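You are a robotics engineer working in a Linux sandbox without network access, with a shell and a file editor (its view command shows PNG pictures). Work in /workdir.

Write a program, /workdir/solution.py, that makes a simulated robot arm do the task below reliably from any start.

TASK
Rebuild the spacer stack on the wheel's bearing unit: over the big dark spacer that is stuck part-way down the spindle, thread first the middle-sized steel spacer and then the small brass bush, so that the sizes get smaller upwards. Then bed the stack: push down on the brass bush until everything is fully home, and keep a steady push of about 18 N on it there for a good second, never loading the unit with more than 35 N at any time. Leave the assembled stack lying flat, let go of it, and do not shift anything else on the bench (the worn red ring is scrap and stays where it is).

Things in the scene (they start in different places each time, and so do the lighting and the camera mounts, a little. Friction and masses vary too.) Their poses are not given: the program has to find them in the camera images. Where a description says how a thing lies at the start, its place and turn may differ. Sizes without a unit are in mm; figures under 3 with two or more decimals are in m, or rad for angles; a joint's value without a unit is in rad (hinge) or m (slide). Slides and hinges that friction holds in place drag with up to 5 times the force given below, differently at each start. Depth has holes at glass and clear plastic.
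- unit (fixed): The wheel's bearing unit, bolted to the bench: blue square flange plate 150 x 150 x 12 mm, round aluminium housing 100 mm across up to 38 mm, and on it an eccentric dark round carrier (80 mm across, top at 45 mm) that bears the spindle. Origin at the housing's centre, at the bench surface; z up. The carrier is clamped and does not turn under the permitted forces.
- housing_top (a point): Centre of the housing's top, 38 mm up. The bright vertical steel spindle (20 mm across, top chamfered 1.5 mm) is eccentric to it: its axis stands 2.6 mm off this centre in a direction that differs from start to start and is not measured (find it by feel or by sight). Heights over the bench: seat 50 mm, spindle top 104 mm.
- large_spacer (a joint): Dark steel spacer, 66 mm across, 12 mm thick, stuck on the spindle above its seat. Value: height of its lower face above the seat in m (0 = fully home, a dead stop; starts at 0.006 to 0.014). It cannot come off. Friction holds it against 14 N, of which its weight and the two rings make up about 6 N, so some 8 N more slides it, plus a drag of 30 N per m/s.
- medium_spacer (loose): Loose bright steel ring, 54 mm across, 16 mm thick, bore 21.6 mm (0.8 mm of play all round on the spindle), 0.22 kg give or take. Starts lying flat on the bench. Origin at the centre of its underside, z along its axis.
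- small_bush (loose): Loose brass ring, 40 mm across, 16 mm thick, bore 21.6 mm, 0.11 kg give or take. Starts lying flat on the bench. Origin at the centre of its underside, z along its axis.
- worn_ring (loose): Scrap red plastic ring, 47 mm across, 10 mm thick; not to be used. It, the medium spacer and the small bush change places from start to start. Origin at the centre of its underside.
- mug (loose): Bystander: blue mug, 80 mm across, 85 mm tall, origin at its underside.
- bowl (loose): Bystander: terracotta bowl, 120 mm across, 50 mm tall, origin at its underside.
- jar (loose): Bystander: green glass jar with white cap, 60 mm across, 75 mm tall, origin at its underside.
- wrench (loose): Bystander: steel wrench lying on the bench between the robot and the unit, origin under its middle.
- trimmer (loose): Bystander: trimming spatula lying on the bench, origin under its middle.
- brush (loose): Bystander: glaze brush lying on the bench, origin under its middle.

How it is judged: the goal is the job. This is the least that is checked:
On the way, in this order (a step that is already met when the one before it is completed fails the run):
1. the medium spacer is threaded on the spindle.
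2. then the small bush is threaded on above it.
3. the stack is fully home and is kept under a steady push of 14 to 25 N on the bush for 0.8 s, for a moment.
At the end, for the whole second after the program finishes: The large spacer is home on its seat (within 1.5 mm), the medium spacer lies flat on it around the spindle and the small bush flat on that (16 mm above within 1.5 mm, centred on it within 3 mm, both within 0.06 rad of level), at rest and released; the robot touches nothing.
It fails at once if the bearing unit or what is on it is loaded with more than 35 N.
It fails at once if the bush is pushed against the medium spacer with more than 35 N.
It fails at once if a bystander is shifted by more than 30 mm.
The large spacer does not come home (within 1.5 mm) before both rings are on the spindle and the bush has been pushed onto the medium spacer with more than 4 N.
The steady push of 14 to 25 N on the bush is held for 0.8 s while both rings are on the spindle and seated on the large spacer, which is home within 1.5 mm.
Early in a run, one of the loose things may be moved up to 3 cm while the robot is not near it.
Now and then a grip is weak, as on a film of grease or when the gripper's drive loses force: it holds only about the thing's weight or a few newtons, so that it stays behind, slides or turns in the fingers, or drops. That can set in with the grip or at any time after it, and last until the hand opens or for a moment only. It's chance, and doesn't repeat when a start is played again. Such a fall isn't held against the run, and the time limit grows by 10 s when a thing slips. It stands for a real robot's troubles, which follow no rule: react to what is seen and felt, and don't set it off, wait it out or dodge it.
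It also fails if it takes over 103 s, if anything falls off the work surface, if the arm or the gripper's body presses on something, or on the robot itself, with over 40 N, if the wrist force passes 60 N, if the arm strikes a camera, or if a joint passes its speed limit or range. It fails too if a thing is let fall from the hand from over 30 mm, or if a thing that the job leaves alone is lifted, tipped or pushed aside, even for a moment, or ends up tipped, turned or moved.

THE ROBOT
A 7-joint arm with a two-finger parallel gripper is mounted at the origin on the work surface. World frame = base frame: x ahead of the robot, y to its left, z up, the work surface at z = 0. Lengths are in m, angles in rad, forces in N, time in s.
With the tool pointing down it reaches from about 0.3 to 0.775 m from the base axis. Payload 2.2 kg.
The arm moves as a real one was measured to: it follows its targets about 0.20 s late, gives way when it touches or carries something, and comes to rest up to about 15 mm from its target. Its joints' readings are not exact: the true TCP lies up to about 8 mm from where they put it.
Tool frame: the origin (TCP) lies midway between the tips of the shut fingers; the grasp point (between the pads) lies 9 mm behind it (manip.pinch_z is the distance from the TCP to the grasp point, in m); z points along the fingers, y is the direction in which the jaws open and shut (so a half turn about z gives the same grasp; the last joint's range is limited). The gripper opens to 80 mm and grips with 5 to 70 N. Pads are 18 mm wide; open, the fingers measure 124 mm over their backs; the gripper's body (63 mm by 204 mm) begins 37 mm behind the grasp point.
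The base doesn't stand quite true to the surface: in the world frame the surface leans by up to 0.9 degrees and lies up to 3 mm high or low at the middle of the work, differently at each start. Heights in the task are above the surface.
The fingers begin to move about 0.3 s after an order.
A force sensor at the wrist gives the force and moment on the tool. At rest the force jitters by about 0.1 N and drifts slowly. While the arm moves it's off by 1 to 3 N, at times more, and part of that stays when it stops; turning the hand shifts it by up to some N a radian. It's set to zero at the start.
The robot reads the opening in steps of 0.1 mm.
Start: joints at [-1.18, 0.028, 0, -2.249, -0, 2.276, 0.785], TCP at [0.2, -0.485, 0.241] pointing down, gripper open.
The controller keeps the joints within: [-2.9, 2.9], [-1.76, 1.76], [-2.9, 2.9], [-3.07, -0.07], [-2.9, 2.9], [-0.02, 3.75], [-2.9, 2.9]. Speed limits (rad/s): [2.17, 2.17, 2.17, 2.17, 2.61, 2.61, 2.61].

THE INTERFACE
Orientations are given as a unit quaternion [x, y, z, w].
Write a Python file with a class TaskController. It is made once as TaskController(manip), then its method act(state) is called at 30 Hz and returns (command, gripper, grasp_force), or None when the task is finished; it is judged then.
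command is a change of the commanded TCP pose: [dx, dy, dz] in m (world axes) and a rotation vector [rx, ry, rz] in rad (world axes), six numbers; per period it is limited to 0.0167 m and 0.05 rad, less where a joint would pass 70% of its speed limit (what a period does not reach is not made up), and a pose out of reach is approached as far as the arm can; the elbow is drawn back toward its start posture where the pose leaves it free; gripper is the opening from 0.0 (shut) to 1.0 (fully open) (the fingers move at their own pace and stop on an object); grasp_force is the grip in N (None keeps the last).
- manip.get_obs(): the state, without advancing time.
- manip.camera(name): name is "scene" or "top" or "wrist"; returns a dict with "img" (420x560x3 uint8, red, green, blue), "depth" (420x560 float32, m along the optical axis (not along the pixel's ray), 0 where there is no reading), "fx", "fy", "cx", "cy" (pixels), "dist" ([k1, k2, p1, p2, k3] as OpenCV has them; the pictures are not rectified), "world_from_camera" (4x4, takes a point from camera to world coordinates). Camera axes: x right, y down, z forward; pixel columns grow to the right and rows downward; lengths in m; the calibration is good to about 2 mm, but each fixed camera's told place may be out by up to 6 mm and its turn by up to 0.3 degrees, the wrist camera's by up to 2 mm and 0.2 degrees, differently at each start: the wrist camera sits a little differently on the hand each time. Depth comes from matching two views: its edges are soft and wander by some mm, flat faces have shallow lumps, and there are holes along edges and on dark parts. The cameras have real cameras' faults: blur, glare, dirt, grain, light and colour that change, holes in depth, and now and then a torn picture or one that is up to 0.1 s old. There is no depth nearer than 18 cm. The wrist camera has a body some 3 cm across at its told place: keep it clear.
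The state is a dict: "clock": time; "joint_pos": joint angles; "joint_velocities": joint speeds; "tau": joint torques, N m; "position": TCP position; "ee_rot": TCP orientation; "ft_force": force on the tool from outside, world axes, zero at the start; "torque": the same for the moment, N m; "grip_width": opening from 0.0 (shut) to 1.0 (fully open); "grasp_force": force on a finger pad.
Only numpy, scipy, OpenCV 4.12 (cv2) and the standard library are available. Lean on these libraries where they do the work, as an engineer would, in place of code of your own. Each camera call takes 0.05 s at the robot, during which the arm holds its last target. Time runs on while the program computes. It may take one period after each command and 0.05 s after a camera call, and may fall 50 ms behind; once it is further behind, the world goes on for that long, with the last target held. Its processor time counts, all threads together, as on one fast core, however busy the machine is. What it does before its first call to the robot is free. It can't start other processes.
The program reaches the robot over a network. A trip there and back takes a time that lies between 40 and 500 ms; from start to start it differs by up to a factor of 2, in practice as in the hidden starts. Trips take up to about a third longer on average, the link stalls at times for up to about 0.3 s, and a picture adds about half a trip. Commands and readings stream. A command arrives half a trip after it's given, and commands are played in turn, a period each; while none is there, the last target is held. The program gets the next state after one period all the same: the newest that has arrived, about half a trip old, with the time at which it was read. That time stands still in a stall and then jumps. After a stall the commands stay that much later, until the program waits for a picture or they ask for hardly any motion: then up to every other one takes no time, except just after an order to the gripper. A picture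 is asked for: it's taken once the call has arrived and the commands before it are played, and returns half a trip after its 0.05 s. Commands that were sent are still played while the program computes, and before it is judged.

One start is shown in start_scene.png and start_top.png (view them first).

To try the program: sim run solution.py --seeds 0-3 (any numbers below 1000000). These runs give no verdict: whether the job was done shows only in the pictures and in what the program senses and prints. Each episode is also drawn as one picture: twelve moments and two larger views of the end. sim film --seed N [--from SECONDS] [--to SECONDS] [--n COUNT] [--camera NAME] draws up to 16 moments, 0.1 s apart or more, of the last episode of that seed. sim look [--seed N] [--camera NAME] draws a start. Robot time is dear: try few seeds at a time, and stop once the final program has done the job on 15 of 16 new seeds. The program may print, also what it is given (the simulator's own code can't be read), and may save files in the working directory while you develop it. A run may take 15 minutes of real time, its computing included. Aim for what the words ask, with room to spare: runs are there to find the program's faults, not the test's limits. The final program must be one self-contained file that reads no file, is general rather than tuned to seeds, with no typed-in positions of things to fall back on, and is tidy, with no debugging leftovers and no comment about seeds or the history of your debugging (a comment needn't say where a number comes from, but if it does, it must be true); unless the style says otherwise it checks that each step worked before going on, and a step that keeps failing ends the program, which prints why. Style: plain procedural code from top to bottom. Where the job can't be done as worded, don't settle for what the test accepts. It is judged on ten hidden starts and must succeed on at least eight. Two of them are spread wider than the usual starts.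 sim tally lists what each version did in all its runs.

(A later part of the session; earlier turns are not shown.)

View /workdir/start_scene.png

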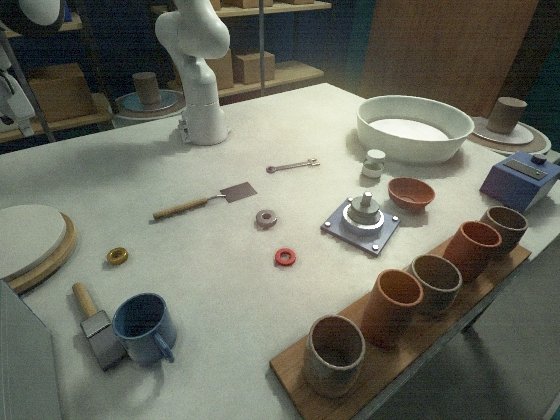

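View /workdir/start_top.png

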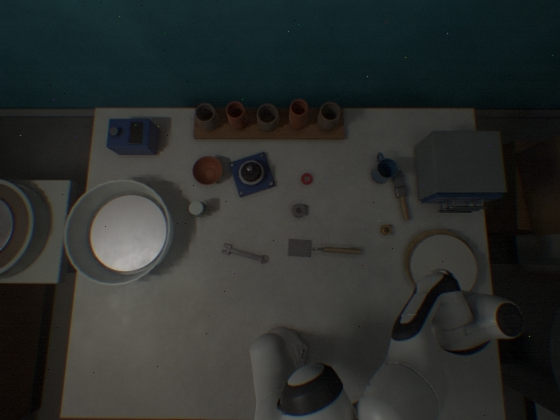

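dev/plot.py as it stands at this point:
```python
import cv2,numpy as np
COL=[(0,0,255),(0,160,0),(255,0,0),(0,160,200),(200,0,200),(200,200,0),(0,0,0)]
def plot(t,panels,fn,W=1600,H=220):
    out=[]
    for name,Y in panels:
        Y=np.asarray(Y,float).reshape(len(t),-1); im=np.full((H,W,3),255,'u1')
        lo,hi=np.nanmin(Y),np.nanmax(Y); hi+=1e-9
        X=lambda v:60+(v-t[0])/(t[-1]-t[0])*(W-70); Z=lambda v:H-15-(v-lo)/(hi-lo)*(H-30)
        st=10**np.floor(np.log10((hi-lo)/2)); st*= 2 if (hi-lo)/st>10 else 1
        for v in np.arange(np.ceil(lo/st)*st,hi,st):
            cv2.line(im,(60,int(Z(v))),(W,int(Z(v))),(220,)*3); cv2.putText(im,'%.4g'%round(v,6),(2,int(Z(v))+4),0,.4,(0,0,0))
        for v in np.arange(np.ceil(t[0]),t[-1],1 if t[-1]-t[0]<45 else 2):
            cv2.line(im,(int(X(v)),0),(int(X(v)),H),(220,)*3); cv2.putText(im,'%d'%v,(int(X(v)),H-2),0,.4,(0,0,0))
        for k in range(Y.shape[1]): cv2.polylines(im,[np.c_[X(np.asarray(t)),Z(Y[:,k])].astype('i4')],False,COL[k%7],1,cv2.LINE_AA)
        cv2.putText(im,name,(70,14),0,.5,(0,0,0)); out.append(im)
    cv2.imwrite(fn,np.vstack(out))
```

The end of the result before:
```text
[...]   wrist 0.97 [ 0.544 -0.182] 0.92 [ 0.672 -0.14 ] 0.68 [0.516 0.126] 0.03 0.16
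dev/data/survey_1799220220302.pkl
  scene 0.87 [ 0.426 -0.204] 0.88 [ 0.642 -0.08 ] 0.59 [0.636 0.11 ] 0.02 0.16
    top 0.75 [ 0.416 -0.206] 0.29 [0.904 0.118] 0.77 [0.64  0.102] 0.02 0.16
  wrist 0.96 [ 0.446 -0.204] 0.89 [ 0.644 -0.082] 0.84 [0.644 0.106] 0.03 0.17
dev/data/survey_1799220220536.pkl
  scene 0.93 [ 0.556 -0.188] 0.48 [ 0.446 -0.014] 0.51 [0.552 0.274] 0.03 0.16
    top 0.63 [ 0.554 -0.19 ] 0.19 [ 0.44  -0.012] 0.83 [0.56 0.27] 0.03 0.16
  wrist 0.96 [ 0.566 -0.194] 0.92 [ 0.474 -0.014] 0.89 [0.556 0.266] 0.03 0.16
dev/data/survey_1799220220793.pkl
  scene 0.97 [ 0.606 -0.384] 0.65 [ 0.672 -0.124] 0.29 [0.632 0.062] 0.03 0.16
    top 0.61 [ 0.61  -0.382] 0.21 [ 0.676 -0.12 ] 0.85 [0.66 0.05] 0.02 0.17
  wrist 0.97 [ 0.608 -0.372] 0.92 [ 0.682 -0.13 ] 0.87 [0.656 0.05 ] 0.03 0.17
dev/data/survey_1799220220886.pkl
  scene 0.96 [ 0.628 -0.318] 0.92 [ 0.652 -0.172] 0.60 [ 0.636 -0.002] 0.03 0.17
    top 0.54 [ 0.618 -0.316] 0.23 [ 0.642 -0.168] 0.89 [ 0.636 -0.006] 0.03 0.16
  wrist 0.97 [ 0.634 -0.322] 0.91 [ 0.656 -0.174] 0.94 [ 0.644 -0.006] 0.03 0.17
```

```bash
cd /workdir; cat > dev/part_b.py <<'E'

# ---------------------------------------------------------------- moving the arm

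def jacobians(joints):
    """Jacobians of the flange and of the TCP."""
    frame, axes, origins = np.eye(4), [], []
    for (a, d, alpha), angle in zip(LINKS, joints):
        ca, sa, c, s = np.cos(alpha), np.sin(alpha), np.cos(angle), np.sin(angle)
        frame = frame @ np.array([[c, -s, 0, a], [s * ca, c * ca, -sa, -d * sa],
                                  [s * sa, c * sa, ca, d * ca], [0, 0, 0, 1]])
        axes.append(frame[:3, 2])
        origins.append(frame[:3, 3])
    axes, origins = np.array(axes), np.array(origins)
    return [np.vstack([np.cross(axes, origins[-1] + length * axes[-1] - origins).T, axes.T])
            for length in (FLANGE, FLANGE + TOOL)]


def make_robot(manip, state):
    position, turn = np.array(state["position"]), Rotation.from_quat(state["ee_rot"])
    return SimpleNamespace(
        manip=manip, state=state, last_clock=-1.0,
        goal=position, goal_turn=turn,          # where the TCP should be
        sent=position, sent_turn=turn,          # the pose the arm was told
        due=position, due_turn=turn,            # where the delayed readings should show it
        goals=deque([(position, turn)] * LINK_DELAY, LINK_DELAY),
        trim=np.zeros(6),                       # integral of the tracking error
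        touching=False,                         # in contact, errors are not integrated
        bearing=0.0,                            # downward force to exert: a push, less a load
        forces=deque([np.zeros(3)], 8),
        opening=MAX_OPENING, camera_in_tool=None)


def tick(robot, goal=None, goal_turn=None):
    """One period of tracking the goal pose, making up for friction and sag."""
    goal = robot.goal if goal is None else np.array(goal)
    goal_turn = robot.goal_turn if goal_turn is None else goal_turn
    speed = np.r_[goal - robot.goal, (goal_turn * robot.goal_turn.inv()).as_rotvec()] / DT
    old, old_turn = robot.goals[0]
    robot.goals.append((goal, goal_turn))
    robot.goal, robot.goal_turn = goal, goal_turn
    robot.due = robot.due + (old - robot.due) / ARM_LAG
    robot.due_turn = (old_turn * robot.due_turn.inv()) ** (1 / ARM_LAG) * robot.due_turn

    state = robot.state
    error = np.r_[robot.due - state["position"],
                  (robot.due_turn * Rotation.from_quat(state["ee_rot"]).inv()).as_rotvec()]
    if state["clock"] > robot.last_clock:
        robot.forces.append(np.array(state["ft_force"]))
        slow = (np.linalg.norm(goal - robot.due) < 0.010
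                and (goal_turn * robot.due_turn.inv()).magnitude() < 0.03)
        if slow and not robot.touching:
            robot.trim += np.repeat([1.2, 0.4], 3) * np.clip(error, -0.006, 0.006) * DT
        elif not slow:
            robot.trim *= 0.99
    robot.last_clock = state["clock"]

    at_flange, at_tcp = jacobians(state["joint_pos"])
    wanted = speed if robot.touching else speed + error
    heading = np.clip(np.linalg.pinv(at_tcp) @ wanted / 0.005, -1, 1)
    torque = JOINT_FRICTION * heading - JOINT_BIAS - at_tcp[2] * robot.bearing
    stiffness = JOINT_STIFFNESS + at_flange.T @ FLANGE_STIFFNESS @ at_flange
    lead = at_tcp @ np.linalg.solve(stiffness, torque) + robot.trim

    step = limit(goal + lead[:3] - robot.sent, 0.015)
    swing = limit((Rotation.from_rotvec(lead[3:]) * goal_turn * robot.sent_turn.inv()).as_rotvec(), 0.045)
    robot.sent = robot.sent + step
    robot.sent_turn = Rotation.from_rotvec(swing) * robot.sent_turn
    yield np.r_[step, swing], robot.opening / MAX_OPENING, GRIP_FORCE


def limit(vector, length):
    return vector * min(1.0, length / max(np.linalg.norm(vector), 1e-12))


def wait(robot, seconds):
    for _ in range(round(seconds / DT)):
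        yield from tick(robot)


def force(robot, samples=3):
    return np.mean(list(robot.forces)[-samples:], axis=0)


def width(robot):
    return robot.state["grip_width"] * MAX_OPENING


def hand_turn(yaw, normal=UP):
    """The hand pointing against `normal`, with its camera on the side that `yaw` points to."""
    return Rotation.from_rotvec(np.cross(UP, normal)) * Rotation.from_euler("xz", [np.pi, yaw])


def move(robot, goal, goal_turn=None, speed=0.35, stop=None):
    """A smooth straight move. Returns False if `stop()` ended it early."""
    start, start_turn = robot.goal, robot.goal_turn
    goal_turn = start_turn if goal_turn is None else goal_turn
    # The turn is split into yaw and lean, so that yaw never takes the way round the back.
    yaws = [np.arctan2(*turn.apply([1, 0, 0])[1::-1]) for turn in (start_turn, goal_turn)]
    normals = [turn.apply(-UP) for turn in (start_turn, goal_turn)]
    distance = np.linalg.norm(goal - start)
    seconds = max(1.5 * distance / speed, 1.5 * abs(yaws[1] - yaws[0]) / 1.1, 2.2 * np.sqrt(distance), 0.2)
    for u in np.linspace(0, 1, int(seconds / DT) + 2)[1:]:
        u = u * u * (3 - 2 * u)
        yield from tick(robot, start + u * (goal - start),
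                        hand_turn(yaws[0] + u * (yaws[1] - yaws[0]), normals[0] + u * (normals[1] - normals[0])))
        if stop is not None and stop():
            return False
    return True


def settle(robot, tolerance, timeout=1.5):
    """Wait until the readings have stayed near the goal for a few periods."""
    steady = 0
    for _ in range(round(timeout / DT)):
        yield from tick(robot)
        steady = steady + 1 if np.linalg.norm(robot.goal - robot.state["position"]) < tolerance else 0
        if steady >= 4:
            return


def rise(robot, z, stop=None):
    """Go straight up to at least height z."""
    if robot.goal[2] < z:
        return (yield from move(robot, np.r_[robot.goal[:2], z], stop=stop))
    return True


def set_opening(robot, opening):
    """Order an opening and wait until the fingers have got there or have stopped."""
    robot.opening = opening
    widths = deque(maxlen=5)
    first, start = width(robot), robot.state["clock"]
    while robot.state["clock"] < start + 2.0:
        yield from tick(robot)
        if not widths or robot.state["clock"] > robot.last_clock:
            widths.append(width(robot))
        stopped = len(widths) == 5 and np.ptp(widths) < 0.0003 and abs(widths[-1] - first) > 0.002
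        if stopped or abs(width(robot) - opening) < 0.001:
            return


def look(robot, camera="wrist"):
    return read_picture(robot.manip.camera(camera))

E
cat > dev/part_c0.py <<'E'
GRIP_FORCE=15.
def descend(robot,z,speed,thr):
    f0=force(robot,6)[2]
    while robot.goal[2]>z:
        yield from tick(robot,robot.goal-UP*speed*DT)
        if force(robot,2)[2]-f0>thr: return True
    return False
def run(robot):
    C=np.array([.5,-.05])
    yield from move(robot,np.array([.56,-.14,.38]),hand_turn(0))
    yield from settle(robot,.004)
    pic=add_heights(look(robot))
    rings=[find_ring(pic,r,C,.42)[1] for r in (SPACER,BUSH)];unit=find_unit(pic,C,.5)[1]
    yield from move(robot,np.r_[unit[:2]+[-.06,-.019],.215],hand_turn(0))
    yield from settle(robot,.002)
    pic=add_heights(look(robot));P=pic.points[pic.valid&(pic.height>.095)&(pic.height<.115)&(np.linalg.norm(pic.points[...,:2]-unit[:2],axis=-1)<.04)]
    sp=np.median(P,0);print('spindle',sp,unit,bench_z(pic,sp));sp[2]=bench_z(pic,sp)+.104
    for ring,p in zip((SPACER,BUSH),rings):
        robot.opening=.08
        yield from move(robot,np.r_[p[:2],.135],hand_turn(0))
        yield from settle(robot,.002)
        pic=add_heights(look(robot));s,p=find_ring(pic,ring,p,.045);print(s,p,robot.state['clock'])
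        yield from move(robot,p-UP*.012,speed=.15)
        yield from settle(robot,.001)
        yield from set_opening(robot,0);print(width(robot),robot.state['clock'])
        robot.bearing=-ring.weight
        yield from rise(robot,.14)
        yield from move(robot,sp+[-.05,0,.016])
        yield from settle(robot,.001)
        look(robot)
        yield from move(robot,sp+[0,0,.012])
        yield from settle(robot,.0007)
        look(robot)
        c=yield from descend(robot,sp[2]-.002,.008,3)
        robot.touching=True
        if not c: c=yield from descend(robot,sp[2]-.04,.008,3)
        print(c,robot.state['position']-sp,robot.state['clock'])
        robot.goal=robot.state['position'].copy();robot.bearing=0
        yield from wait(robot,.3)
        look(robot)
        yield from set_opening(robot,2*ring.radius+.014)
        robot.touching=False
        yield from rise(robot,.14)
    yield from move(robot,sp+[-.05,0,.03])
    yield from settle(robot,.002)
    look(robot)
class TaskController:
    def __init__(self,manip): self.manip=manip;self.robot=None
    def act(self,state):
        if self.robot is None:
            self.robot=make_robot(self.manip,state);self.steps=run(self.robot)
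        self.robot.state=state
        return next(self.steps,None)
E
cat > dev/hook.py <<'E'

import pickle as _pk, time as _t, traceback as _tb
_TC=TaskController
class _M:
    def __init__(s,m,pics): s._m=m;s._p=pics;s.pinch_z=m.pinch_z
    def get_obs(s): return s._m.get_obs()
    def camera(s,n):
        c=s._m.camera(n);s._p.append((n,c,s._m.get_obs()));return c
class TaskController:
    def __init__(s,m):
        s.pics=[];s.log=[];s.c=_TC(_M(m,s.pics));s.id='%d'%(_t.time()*1000%1e9);print('dump',s.id);np.set_printoptions(precision=4,suppress=True)
    def act(s,st):
        try: o=s.c.act(st)
        except Exception: print(_tb.format_exc());o=None
        r=s.c.robot;s.log.append(dict(st,goal=r.goal.copy(),due=r.due.copy(),sent=r.sent.copy(),bearing=r.bearing,gturn=r.goal_turn.as_quat(),trim=r.trim.copy()))
        if o is None or (st['clock']>101 and not hasattr(s,'d')):
            s.d=1;_pk.dump((s.log,s.pics),open('/workdir/dev/data/run_%s.pkl'%s.id,'wb'))
        return o
E
cat > dev/show.py <<'E'
import pickle,sys,cv2,numpy as np
from plot import plot
log,pics=pickle.load(open('dev/data/run_%s.pkl'%sys.argv[1],'rb'))
g=lambda k:np.array([l[k] for l in log]);t=g('clock')
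a,b=map(float,sys.argv[2:4]) if len(sys.argv)>2 else (0,999);m=(t>a)&(t<b)
plot(t[m],[('z,goal',np.c_[g('position')[m,2],g('goal')[m,2]]*1e3),('pos-due',((g('position')-g('due'))[m]*1e3).clip(-4,4)),('f',g('ft_force')[m]),('tq',g('torque')[m]),('width,gf',np.c_[g('grip_width')[m]*80,g('grasp_force')[m]])],'dev/p.png',H=230)
w=[c['img'][...,::-1].copy() for n,c,o in pics if n=='wrist' and a<o['clock']<b]
for im,tt in zip(w,[o['clock'] for n,c,o in pics if n=='wrist' and a<o['clock']<b]): cv2.putText(im,'%.1f'%tt,(5,20),0,.7,(0,0,255),2)
w=w[:16]
while len(w)%4 or not w:w.append(np.zeros((420,560,3),'u1'))
cv2.imwrite('dev/v.png',np.vstack([np.hstack(w[i:i+4]) for i in range(0,len(w),4)]))
E
cat dev/part_a.py dev/part_b.py dev/part_c0.py dev/hook.py > dev/try.py; sim run dev/try.py --seeds 2,4,9
```

```text
seed 2: ran (45.97 s, 0.42 s of it while the program computed)
  peaks (forces smoothed over 0.04 s; joint_speed as a share of its limit): {'wrist_N': 3.88, 'joint_speed': 0.45}
  printed:
    dump 220349150
    spindle [0.4806 0.0987 0.1085] [0.472  0.094  0.0126] 0.00536156249881353
    0.9894903302192688 [ 0.646  -0.049   0.0195] 8.0
    0.05380770186335404 11.9083
    True [ 0.0009  0.0014 -0.0266] 23.475
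    0.9661825895309448 [ 0.37   -0.236   0.0155] 27.7417
    0.03951503105590063 31.8083
    True [ 0.0003  0.001  -0.0109] 41.7667
seed 4: ran (43.36 s, 0.37 s of it while the program computed)
  peaks (forces smoothed over 0.04 s; joint_speed as a share of its limit): {'wrist_N': 33.04, 'joint_speed': 0.45}
  printed:
    dump 220349153
    spindle [0.5705 0.0477 0.1074] [0.564  0.046  0.0116] 0.0032835959365006967
    0.9912078380584717 [ 0.667  -0.178   0.0187] 7.325
    0.0008407453416149069 11.6
    True [-0.0007 -0.      0.0027] 19.75
    0.9729894995689392 [ 0.61   -0.394   0.0203] 24.925
    0.0008407453416149069 29.1667
    True [-0.0008 -0.0001  0.0027] 38.1167
seed 9: ran (44.36 s, 0.33 s of it while the program computed)
  peaks (forces smoothed over 0.04 s; joint_speed as a share of its limit): {'wrist_N': 3.64, 'joint_speed': 0.3}
  printed:
    dump 220349179
    spindle [0.6556 0.0514 0.106 ] [0.656  0.046  0.0123] 0.00240248427845315
    0.9897719621658325 [ 0.6    -0.374   0.0201] 7.7333
    0.0524064596273292 11.6583
    True [ 0.0005  0.0011 -0.0245] 23.1083
    0.966075599193573 [ 0.681  -0.128   0.0182] 26.9333
    0.039655155279503106 30.3417
    True [ 0.0008  0.001  -0.0092] 39.75
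seed 2 drawn, picture: /workdir/pics/film_14_2.png
seed 4 drawn, picture: /workdir/pics/film_14_4.png
seed 9 drawn, picture: /workdir/pics/film_14_9.png
3 run
```

```bash
cd /workdir; python3 dev/show.py 220349150
```

View /workdir/dev/v.png

View /workdir/dev/p.png

View /workdir/pics/film_14_4.png

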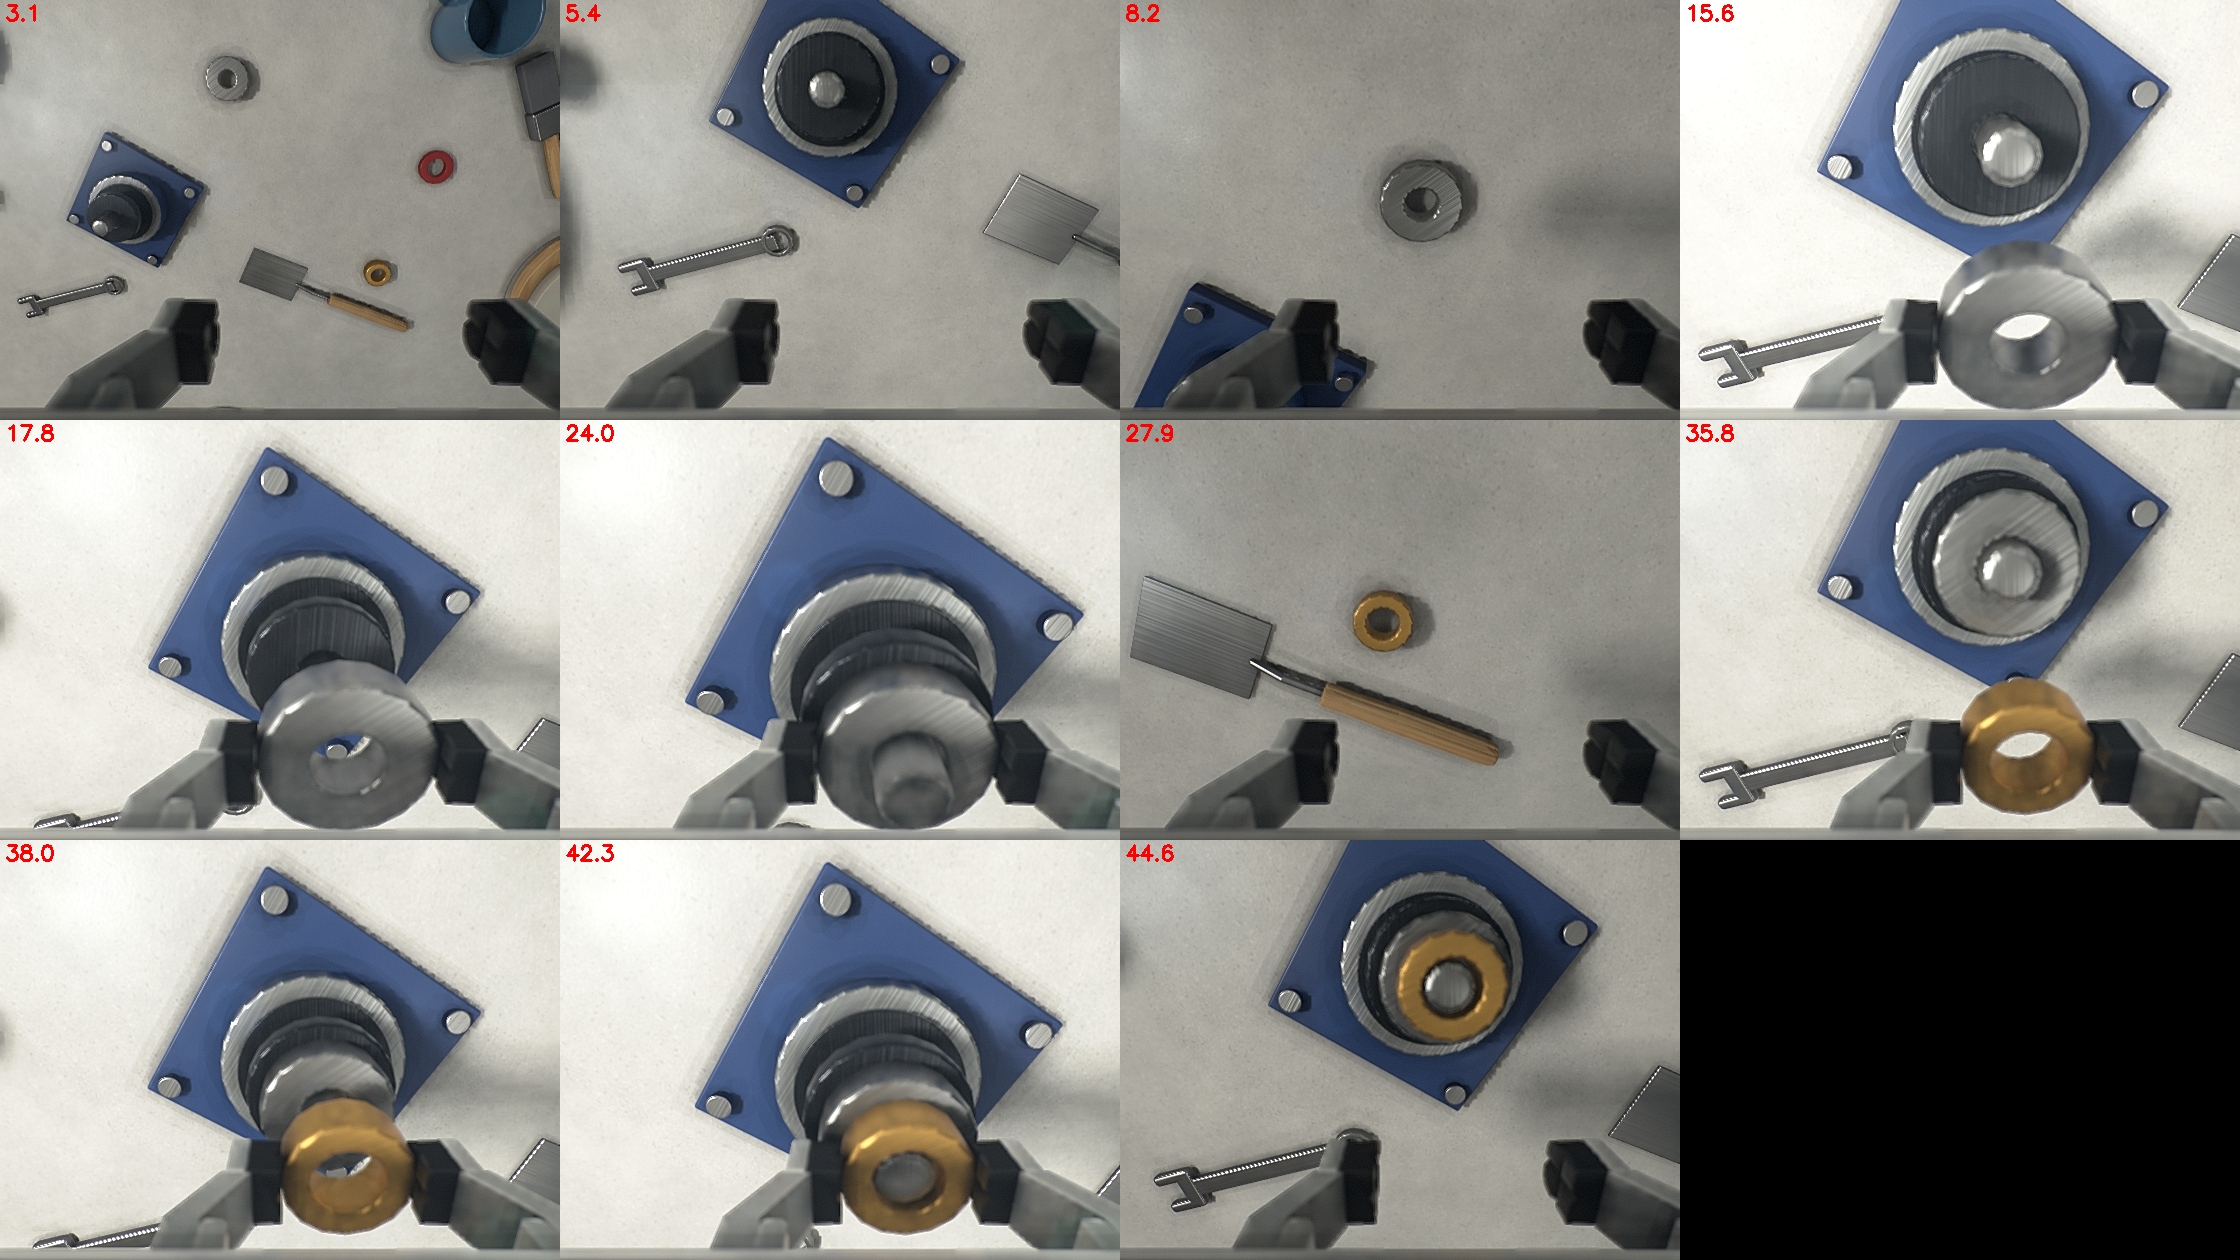

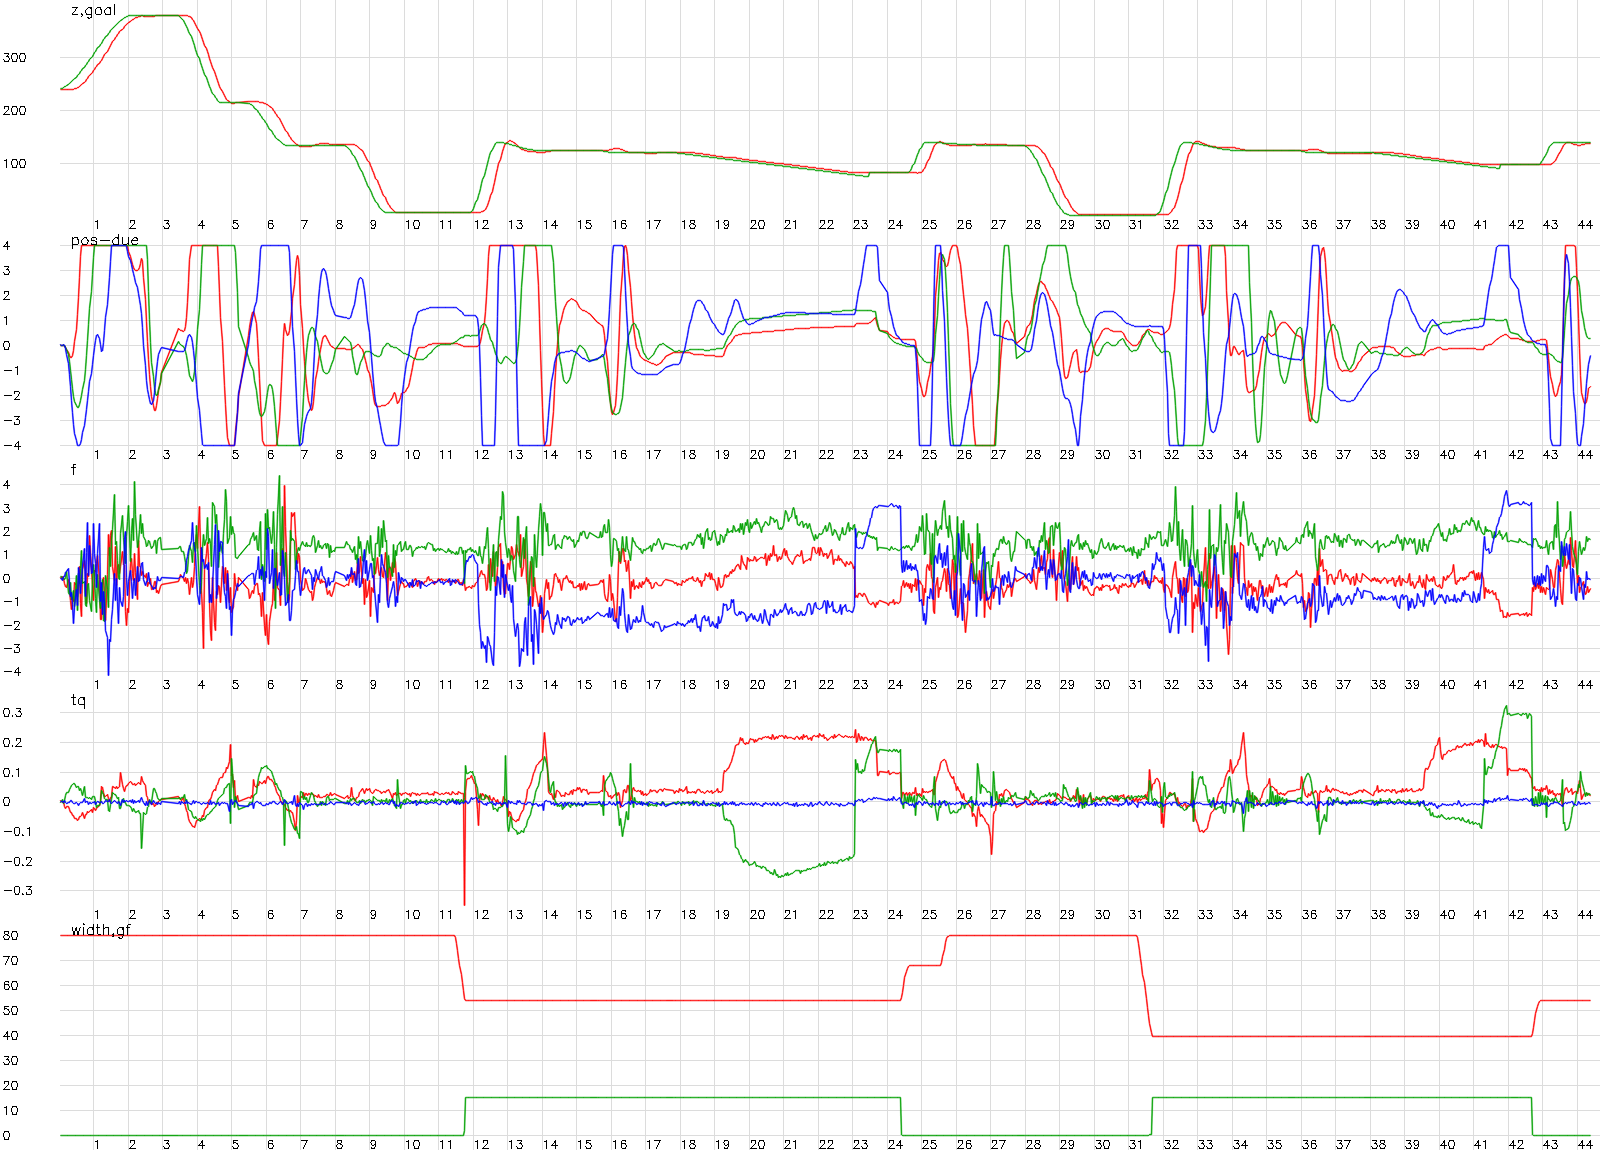

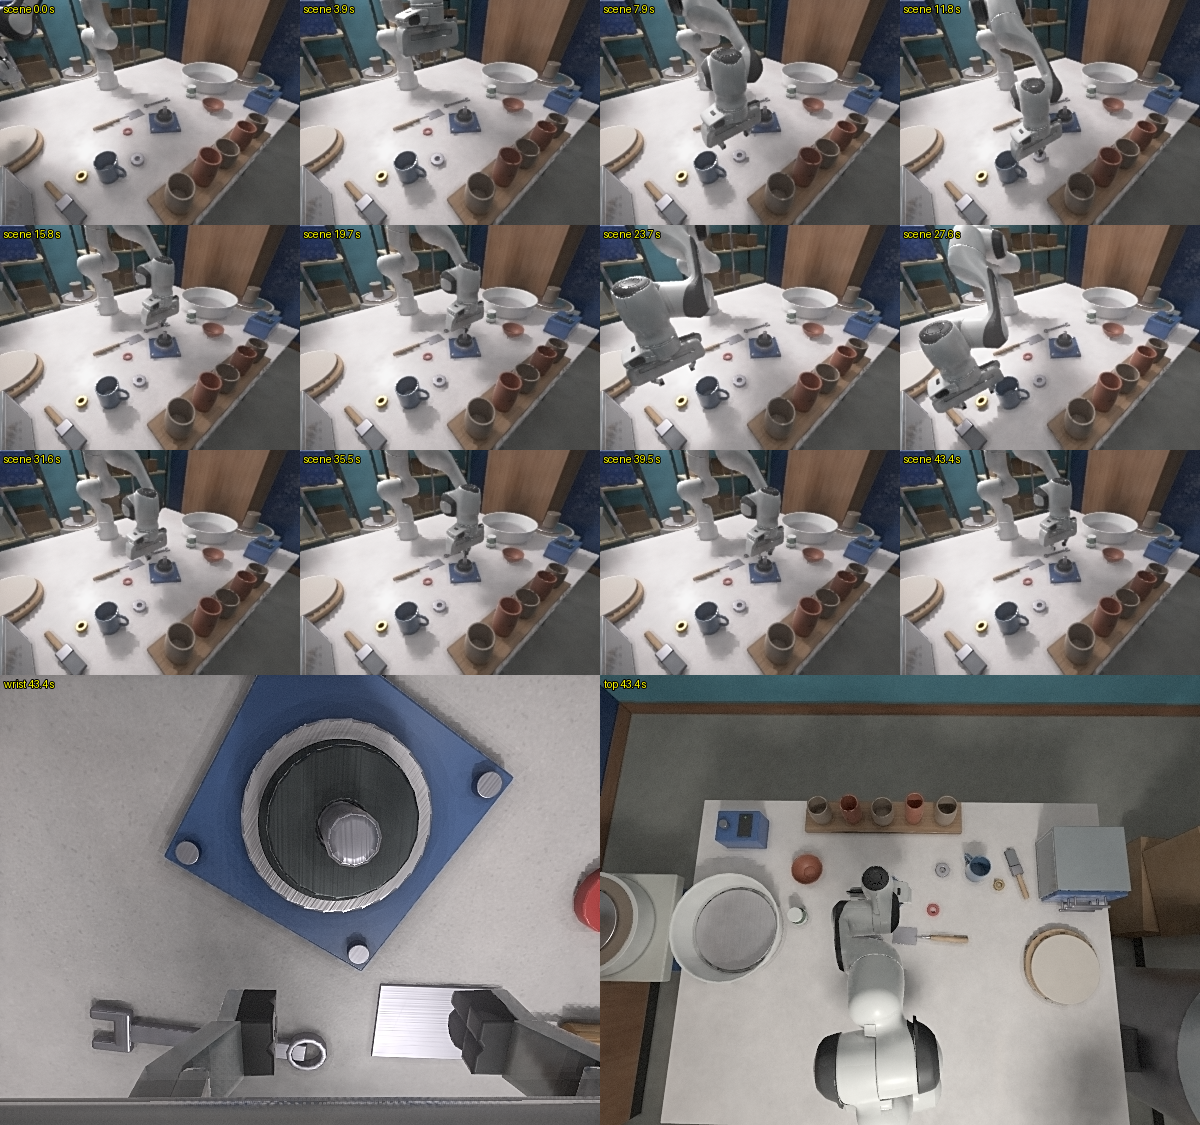

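```bash
cd /workdir; cat > dev/part_e.py <<'E'

def circle(radius, z, count=48):
    """Points of a circle about the z axis, each with its outward direction: (count, 2, 3)."""
    angles = np.arange(count) * 2 * np.pi / count
    outward = np.c_[np.cos(angles), np.sin(angles), np.zeros(count)]
    return np.stack([radius * outward + z * UP, outward], 1)


def ring_outline(ring, eye):
    """The edges of a ring (origin under its middle) that can be seen from `eye`."""
    radius = ring.radius - 0.0002
    foot, bore_foot = circle(radius, 0), circle(BORE_RADIUS, 0)
    foot = foot[np.sum((eye - foot[:, 0]) * foot[:, 1], 1) > 0]
    at_top = bore_foot[:, 0] + (eye - bore_foot[:, 0]) * THICKNESS / eye[2]
    bore_foot = bore_foot[np.linalg.norm(at_top[:, :2], axis=1) < BORE_RADIUS]
    return np.vstack([circle(radius, THICKNESS), circle(BORE_RADIUS, THICKNESS, 32), foot, bore_foot])


def fit_outline(pic, outline, origin, turn, reach):
    """Lay an outline on the picture's edges.

    The search covers +-`reach` in x, y, z and pitch of the frame (origin, turn).
    Returns the best origin, its pitch, and how far its edges stand out from their surroundings.
    """
    smooth = cv2.GaussianBlur(np.sqrt(pic.img.astype(np.float32)), (0, 0), 1.2)
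    slopes = [cv2.Sobel(smooth, cv2.CV_32F, *order, ksize=1) for order in ((1, 0), (0, 1))]
    frame = turn.as_matrix()
    points, outward = outline[:, 0], outline[:, 1]
    tangent = (project(pic, origin + (points + 0.001 * np.cross(UP, outward)) @ frame.T)
               - project(pic, origin + points @ frame.T))
    tangent /= np.linalg.norm(tangent, axis=1, keepdims=True)

    def strength(trials):
        pitched = points @ Rotation.from_euler("y", trials[:, 3:]).as_matrix().transpose(0, 2, 1)
        pixels = project(pic, origin + (pitched + trials[:, None, :3]) @ frame.T)
        across = sample(slopes[0], pixels) * tangent[:, 1:] - sample(slopes[1], pixels) * tangent[:, :1]
        return np.sqrt(np.linalg.norm(across, axis=-1)).mean(1)

    reach = np.array(reach, float)
    best, span, step = np.zeros(4), reach, np.array([0.0007, 0.0007, 0.0012, 0.07])
    usual = None
    for _ in range(4):
        axes = [np.arange(-n, n + 1) * s for n, s in zip(np.ceil(span / step - 1e-6), step)]
        trials = best + np.stack(np.meshgrid(*axes), -1).reshape(-1, 4)
        scores = strength(trials)
        usual = usual or np.median(scores)
        best, span, step = trials[np.argmax(scores)], step * (reach > 0), step / 2
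    return origin + frame @ best[:3], best[3], scores.max() / usual

E
cat > dev/t2.py <<'E'
import pickle,glob,time
exec(''.join(open('dev/part_%s.py'%k).read() for k in 'aeb'))
np.set_printoptions(precision=2,suppress=True,linewidth=150)
ims=[]
def draw(pic,ol,o,turn,pitch=0):
    P=project(pic,o+(turn*Rotation.from_euler('y',pitch)).apply(ol[:,0]));c=P.mean(0);S=2.
    M=np.array([[S,0,200-S*c[0]],[0,S,200-S*c[1]]]);im=cv2.warpAffine(pic.img[...,::-1].copy(),M,(400,400))
    for p in P: cv2.circle(im,tuple(np.round(M@np.r_[p,1]).astype(int).tolist()),1,(0,0,255),-1)
    ims.append(im)
I=Rotation.identity()
for f in ('220349150','220349179','220349153'):
    log,pics=pickle.load(open('dev/data/run_%s.pkl'%f,'rb'));print(f)
    p=add_heights(read_picture(pics[1][1]));u=find_unit(p,pics[1][2]['position']+[.06,.02,0],.12);print(u)
    o=np.r_[u[1][:2],bench_z(p,u[1])+.104]
    top=np.vstack([circle(.0099,-.0015)])
    sp,_,q=fit_outline(p,top,o,I,[.009,.009,0,0]);print('far',sp*1e3,q);draw(p,top,sp,I)
    for name,ol in (('carrier',circle(.0398,-.059,96)),('housing',circle(.0497,-.066,96))):
        s,_,q=fit_outline(p,ol,o,I,[.009,.009,0,0]);print(name,(s-sp)*1e3,q)
    for k,ring in((3,SPACER),(7,BUSH)):
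        p=read_picture(pics[k][1]);ob=pics[k][2]
        s,_,q=fit_outline(p,top,sp,I,[.004,.004,0,0]);print(' near',(s-sp)*1e3,q);draw(p,top,s,I)
        s2,_,q=fit_outline(p,circle(.0398,-.059,96),sp,I,[.004,.004,0,0]);print(' carrier',(s2-sp)*1e3,q)
        for kk in (k,k+1,k+2):
            p=read_picture(pics[kk][1]);ob=pics[kk][2]
            turn=Rotation.from_quat(ob['ee_rot'])*Rotation.from_euler('x',np.pi);o=ob['position']-turn.apply([0,0,.005])
            ol=ring_outline(ring,turn.inv().apply(p.pose[:3,3]-o));t=time.time()
            c,pi,q=fit_outline(p,ol,o,turn,[.005,.0025,.005,.14]);print('  held',turn.inv().apply(c-ob['position'])*1e3,pi,q,'vs spindle',(c-s)*1e3,time.time()-t)
            if kk==k:draw(p,ol,c,turn,pi)
cv2.imwrite('dev/v.png',np.vstack([np.hstack(ims[i:i+5]) for i in (0,5,10)]))
E
python3 dev/t2.py
```

View /workdir/dev/v.png

```text
220349150
(0.9522143006324768, array([0.48, 0.1 , 0.02]))
far [480.22  98.55 109.3 ] 3.5869153
carrier [-1.22  0.09  0.  ] 2.0390646
housing [-0.96  0.17  0.  ] 1.9661018
 near [-0.88  2.19  0.  ] 2.3077083
 carrier [-2.54  1.31  0.  ] 1.943621
  held [-4.64 -1.14 -9.05] 0.0 2.3908856 vs spindle [-52.45  -3.79   6.45] 0.1797196865081787
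  held [-3.94 -0.96 -8.15] -0.0175 2.0947726 vs spindle [-3.   -3.18  3.12] 0.11031055450439453
  held [-4.02 -0.87 -8.45] -0.00875 1.6301336 vs spindle [ -1.64  -1.53 -35.  ] 0.11220622062683105
 near [-1.14  2.1   0.  ] 1.4513406
 carrier [-2.45  1.92  0.  ] 1.7285776
  held [-2.98 -1.75 -7.55] 0.00875 2.3210926 vs spindle [-51.    -3.47   7.93] 0.11079883575439453
  held [-3.33 -0.88 -7.85] 0.00875 2.0228143 vs spindle [-1.99 -3.13  2.97] 0.11349630355834961
  held [-2.89 -1.22 -7.7 ] 0.0 1.7562954 vs spindle [ -0.9   -2.15 -18.56] 0.1212759017944336
220349179
(0.9452118873596191, array([0.66, 0.05, 0.01]))
far [655.25  51.41 106.46] 3.7534392
carrier [ 1.14 -3.24  0.  ] 2.1631548
housing [ 1.31 -3.41  0.  ] 2.131472
 near [-1.57  1.31  0.  ] 2.4700441
 carrier [-4.2  -2.45  0.  ] 2.1447763
  held [-4.64 -1.31 -6.8 ] 0.026250000000000002 2.3743854 vs spindle [-52.52  -3.7    7.64] 0.11618471145629883
  held [-3.85 -1.75 -6.2 ] 0.00875 2.4920492 vs spindle [-2.94 -2.76  5.08] 0.11642765998840332
  held [-4.37 -1.66 -6.8 ] -0.00875 1.5001793 vs spindle [ -1.69  -1.91 -31.34] 0.11709403991699219
 near [-1.31  1.57  0.  ] 1.8724883
 carrier [-0.18 -1.93  0.  ] 1.7498873
  held [-5.16 -1.66 -6.8 ] 0.0175 2.3934047 vs spindle [-53.05  -3.88   8.76] 0.1195824146270752
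  held [-5.25 -1.93 -6.95] 0.0175 2.1031816 vs spindle [-4.2  -3.69  5.81] 0.11797785758972168
  held [-5.07 -1.75 -6.95] 0.0 1.8555312 vs spindle [ -2.43  -2.29 -16.1 ] 0.11341118812561035
220349153
(0.9450497031211853, array([0.57, 0.05, 0.02]))
far [570.49  47.78 107.27] 3.8015416
carrier [-1.92 -0.79  0.  ] 2.237974
housing [-2.1 -0.7  0. ] 2.251847
 near [-1.23  0.96  0.  ] 2.0393305
 carrier [-2.89  0.44  0.  ] 2.1714575
  held [ -0.7   -2.19 -11.9 ] 0.07 1.5156336 vs spindle [-50.9   -3.06   1.83] 0.11556887626647949
  held [ -1.92  -2.8  -12.8 ] 0.07 1.4426867 vs spindle [-1.25 -4.03 -0.31] 0.11452746391296387
  held [ 1.84 -0.61 -8.45] 0.09625 1.3705267 vs spindle [ 2.42 -1.66 -5.7 ] 0.10936975479125977
 near [-1.31  0.96  0.  ] 2.0790331
 carrier [-3.06 -0.09  0.  ] 2.2858694
  held [-2.27 -1.31 -5.9 ] -0.08750000000000001 1.3668575 vs spindle [-51.98  -3.08   8.3 ] 0.11426186561584473
  held [ -0.44  -1.75 -11.9 ] 0.061250000000000006 1.3789077 vs spindle [ 0.55 -2.72  0.93] 0.16428065299987793
  held [ -0.53  -2.01 -12.05] 0.09625 1.439182 vs spindle [ 0.04 -3.22 -9.24] 0.11031961441040039
```

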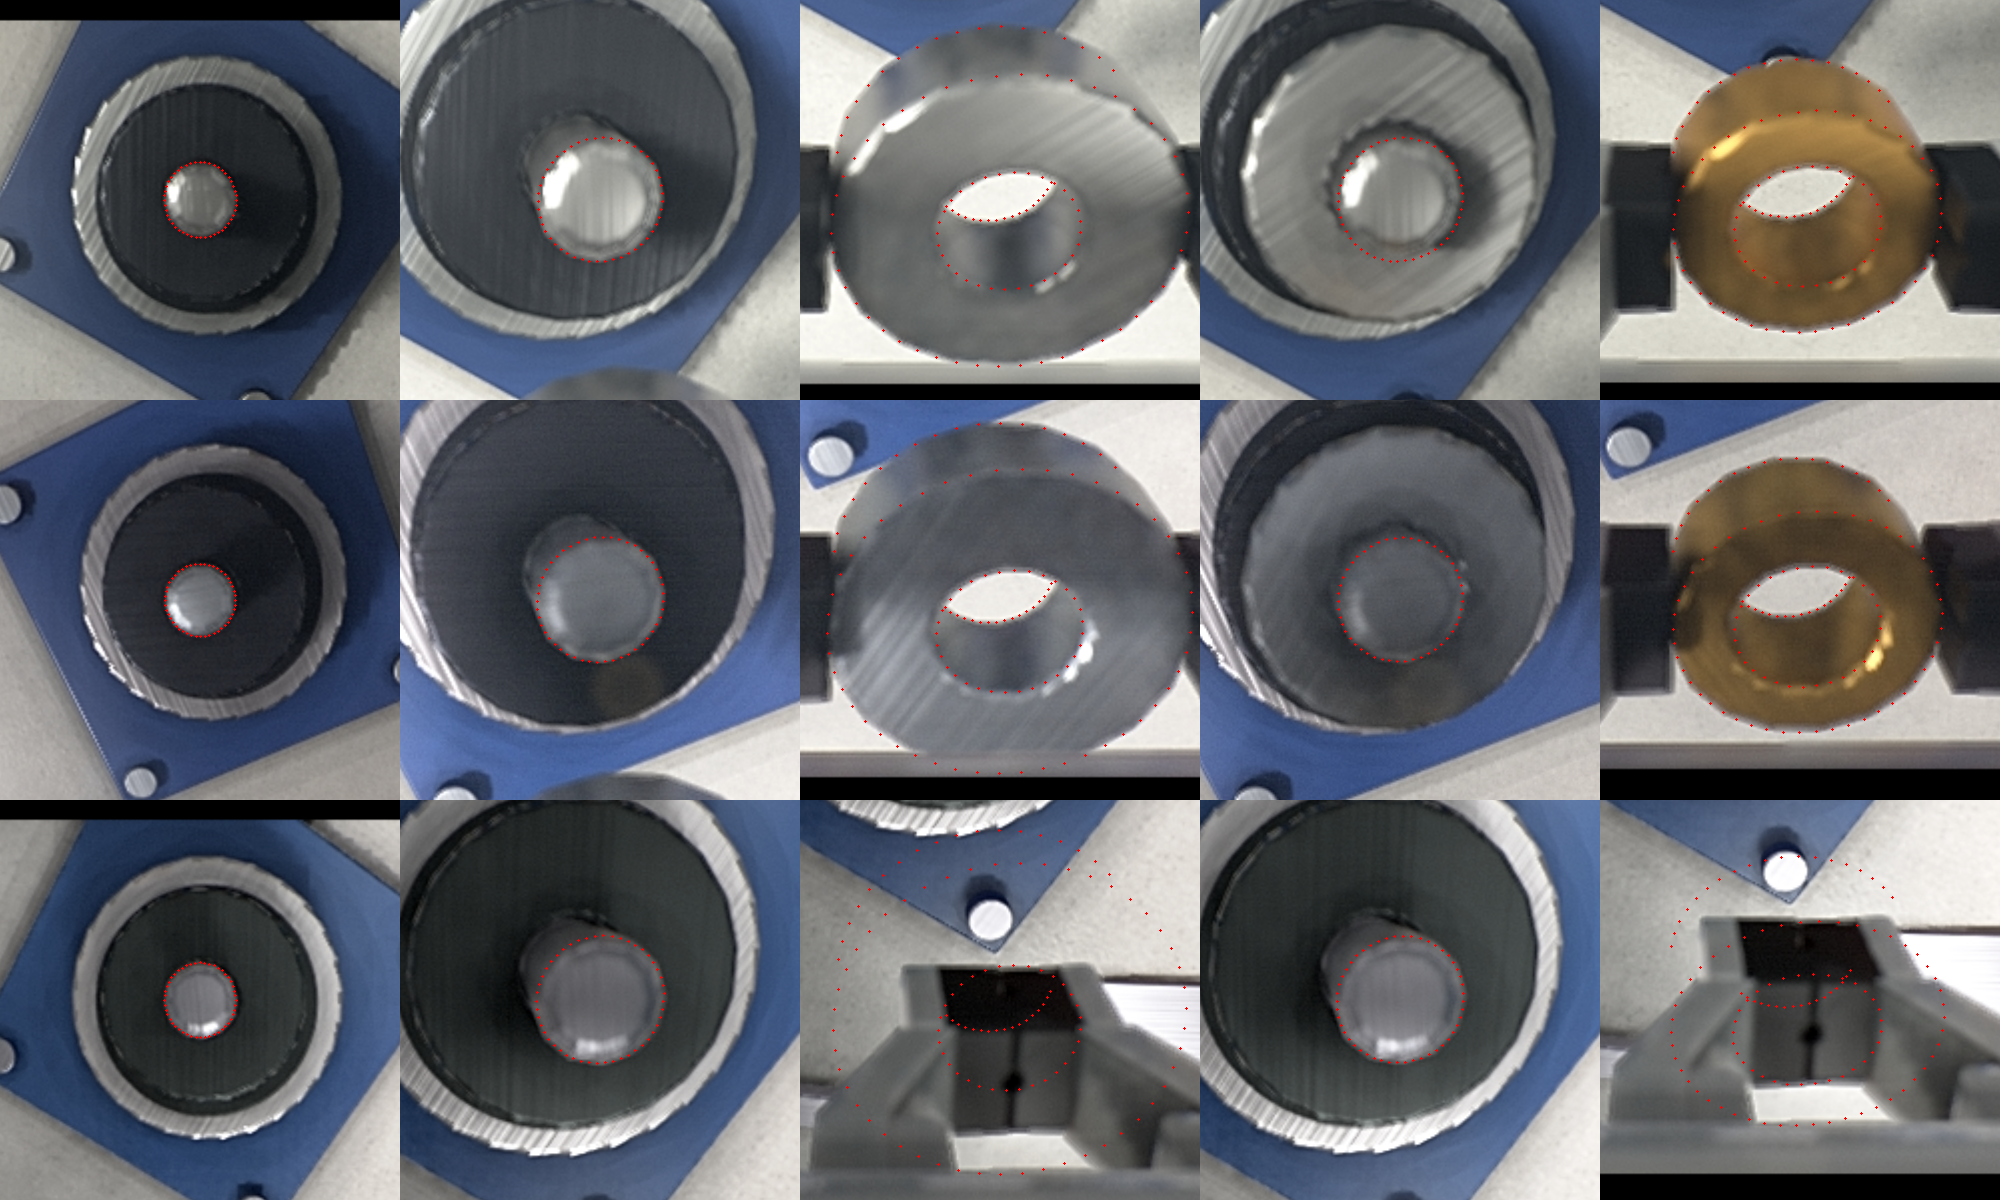

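```bash
cd /workdir; cat > dev/t3.py <<'E'
import pickle,glob,time
from scipy.optimize import least_squares
exec(''.join(open('dev/part_%s.py'%k).read() for k in 'aeb'))
np.set_printoptions(precision=2,suppress=True,linewidth=170)
I=Rotation.identity()
for f in ('220349150','220349179','220349153'):
    log,pics=pickle.load(open('dev/data/run_%s.pkl'%f,'rb'));print(f)
    p=add_heights(read_picture(pics[1][1]));u=find_unit(p,pics[1][2]['position']+[.06,.02,0],.12)[1];print(p.plane*1e3)
    m=p.valid&(p.height>.0155)&(p.height<.024)&(abs(np.linalg.norm(p.points[...,:2]-u[:2],axis=-1)-.085)<.015)
    n,lab,st,_=cv2.connectedComponentsWithStats(m.astype('u1'));B=[np.median(p.points[lab==i],0) for i in range(1,n) if st[i,4]>60]
    obs=[]
    for k in (1,3,4,5,7,8,9,10):
        q=read_picture(pics[k][1]);row=[]
        for j,b in enumerate(B):
            s,_,c=fit_outline(q,circle(.0068,0),b,I,[.004,.004,0,0]);px=project(q,s)
            if c>2.0 and 20<px[0]<540 and 20<px[1]<290: obs.append((q,j,px));row.append((j,(s-b)[:2]*1e3))
        print(k,(q.pose[:3,3]-u)*1e3,*row)
    def res(x):
        out=[]
        for q,j,px in obs:
            T=q.pose.copy();T[:3,:3]=T[:3,:3]@Rotation.from_rotvec(x[:3]).as_matrix();K=q.matrix.copy();K[0,0]*=1+x[3];K[1,1]*=1+x[3]
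            out.append(project(SimpleNamespace(pose=T,matrix=K,dist=q.dist),x[4:].reshape(-1,3)[j]).astype(float)-px)
        return np.ravel(out)
    project.__globals__['np']
    x0=np.r_[np.zeros(4),np.ravel(B)];r=least_squares(lambda y:res(y-1),x0+1,diff_step=1e-5,loss='soft_l1');x=r.x-1
    print('rot,f',x[:4]*1e3,'rms',res(x0).std(),r.fun.std(),(x[4:].reshape(-1,3)-B).ravel()*1e3)
E
python3 dev/t3.py
```

```text
220349150
[22.23  3.13 -5.63]
1 [  2.46  -9.03 288.79] (0, array([0.09, 0.35])) (1, array([0.35, 0.87]))
3 [ 20.92  17.67 198.31] (0, array([-0.7 ,  3.24])) (1, array([-1.05,  2.8 ]))
4 [ 69.24  17.89 194.38] (0, array([0.17, 2.54]))
5 [ 70.06  19.47 157.01] (0, array([-0.35,  3.41])) (1, array([-0.79,  1.57]))
7 [ 20.16  17.71 198.63] (0, array([-0.79,  3.24])) (1, array([-1.14,  2.89]))
8 [ 69.33  18.18 193.49] (0, array([0.17, 2.54]))
9 [ 69.5   19.71 172.51] (0, array([0.  , 3.24])) (1, array([-0.7 ,  1.57]))
10 [ 20.75  18.72 212.8 ] (0, array([-0.52,  2.89])) (1, array([-0.79,  2.71]))
rot,f [-25.54 -35.42  22.83  -8.77] rms 2.944459467476725 0.25703089699184045 [-8.53  6.66 -4.35 -3.24  9.67  3.44 -0.   -0.    0.  ]
220349179
[ 12.75 -13.08  -5.28]
1 [  6.98  -0.58 290.75] (0, array([-0.96,  0.87])) (1, array([-0.44,  0.09]))
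3 [ 16.86  22.02 197.23] (0, array([-2.36,  2.27])) (1, array([-1.31,  1.75])) (2, array([-1.23,  1.92]))
4 [ 65.48  23.07 194.65] (0, array([-2.28,  0.79]))
5 [ 66.55  24.22 158.92] (0, array([-2.71,  1.05]))
7 [ 17.03  22.63 198.49] (0, array([-2.36,  2.27])) (1, array([-1.31,  1.66])) (2, array([-1.23,  1.84]))
8 [ 65.62  23.05 196.01] (0, array([-2.1,  0.7]))
9 [ 66.71  24.51 174.28] (0, array([-2.54,  0.96]))
10 [ 17.6   24.14 212.19] (0, array([-2.1 ,  2.01])) (1, array([-1.05,  1.49])) (2, array([-0.96,  1.75]))
rot,f [-19.95 -22.48  19.42  -0.39] rms 3.0063476778316316 0.09959897674545616 [-4.56  4.89  0.54 -8.31  4.84 -2.66 -6.06  7.63 -0.36]
220349153
[ 9.89 -8.91 -1.93]
1 [  2.56  -4.14 290.46] (0, array([ 0.09, -0.44]))
3 [ 17.05  20.38 196.72] (0, array([-0.79,  1.22])) (1, array([-1.49,  1.66])) (2, array([-2.36,  0.96]))
4 [ 67.88  19.76 195.68] (0, array([-0.7 ,  0.35])) (1, array([-1.23, -0.09]))
5 [ 68.06  20.3  185.75] (0, array([-0.96,  0.26])) (1, array([-1.31,  0.  ]))
7 [ 17.89  19.15 196.82] (0, array([-0.7 ,  1.31])) (1, array([-1.57,  1.66])) (2, array([-2.45,  0.79]))
8 [ 68.42  19.72 195.9 ] (0, array([-0.7 ,  0.35])) (1, array([-1.31, -0.09]))
9 [ 68.1   20.35 185.66] (0, array([-0.87,  0.35])) (1, array([-1.31, -0.09]))
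10 [ 20.21  20.08 212.04] (0, array([-0.52,  0.88])) (1, array([-1.23,  1.23])) (2, array([-2.1,  0.7]))
rot,f [-16.7  -33.47  20.71  -0.94] rms 1.7956149680637163 0.1429260984491077 [-6.94  6.45 -1.78 -2.46  7.51  2.85 -5.51  9.27  2.93]
```

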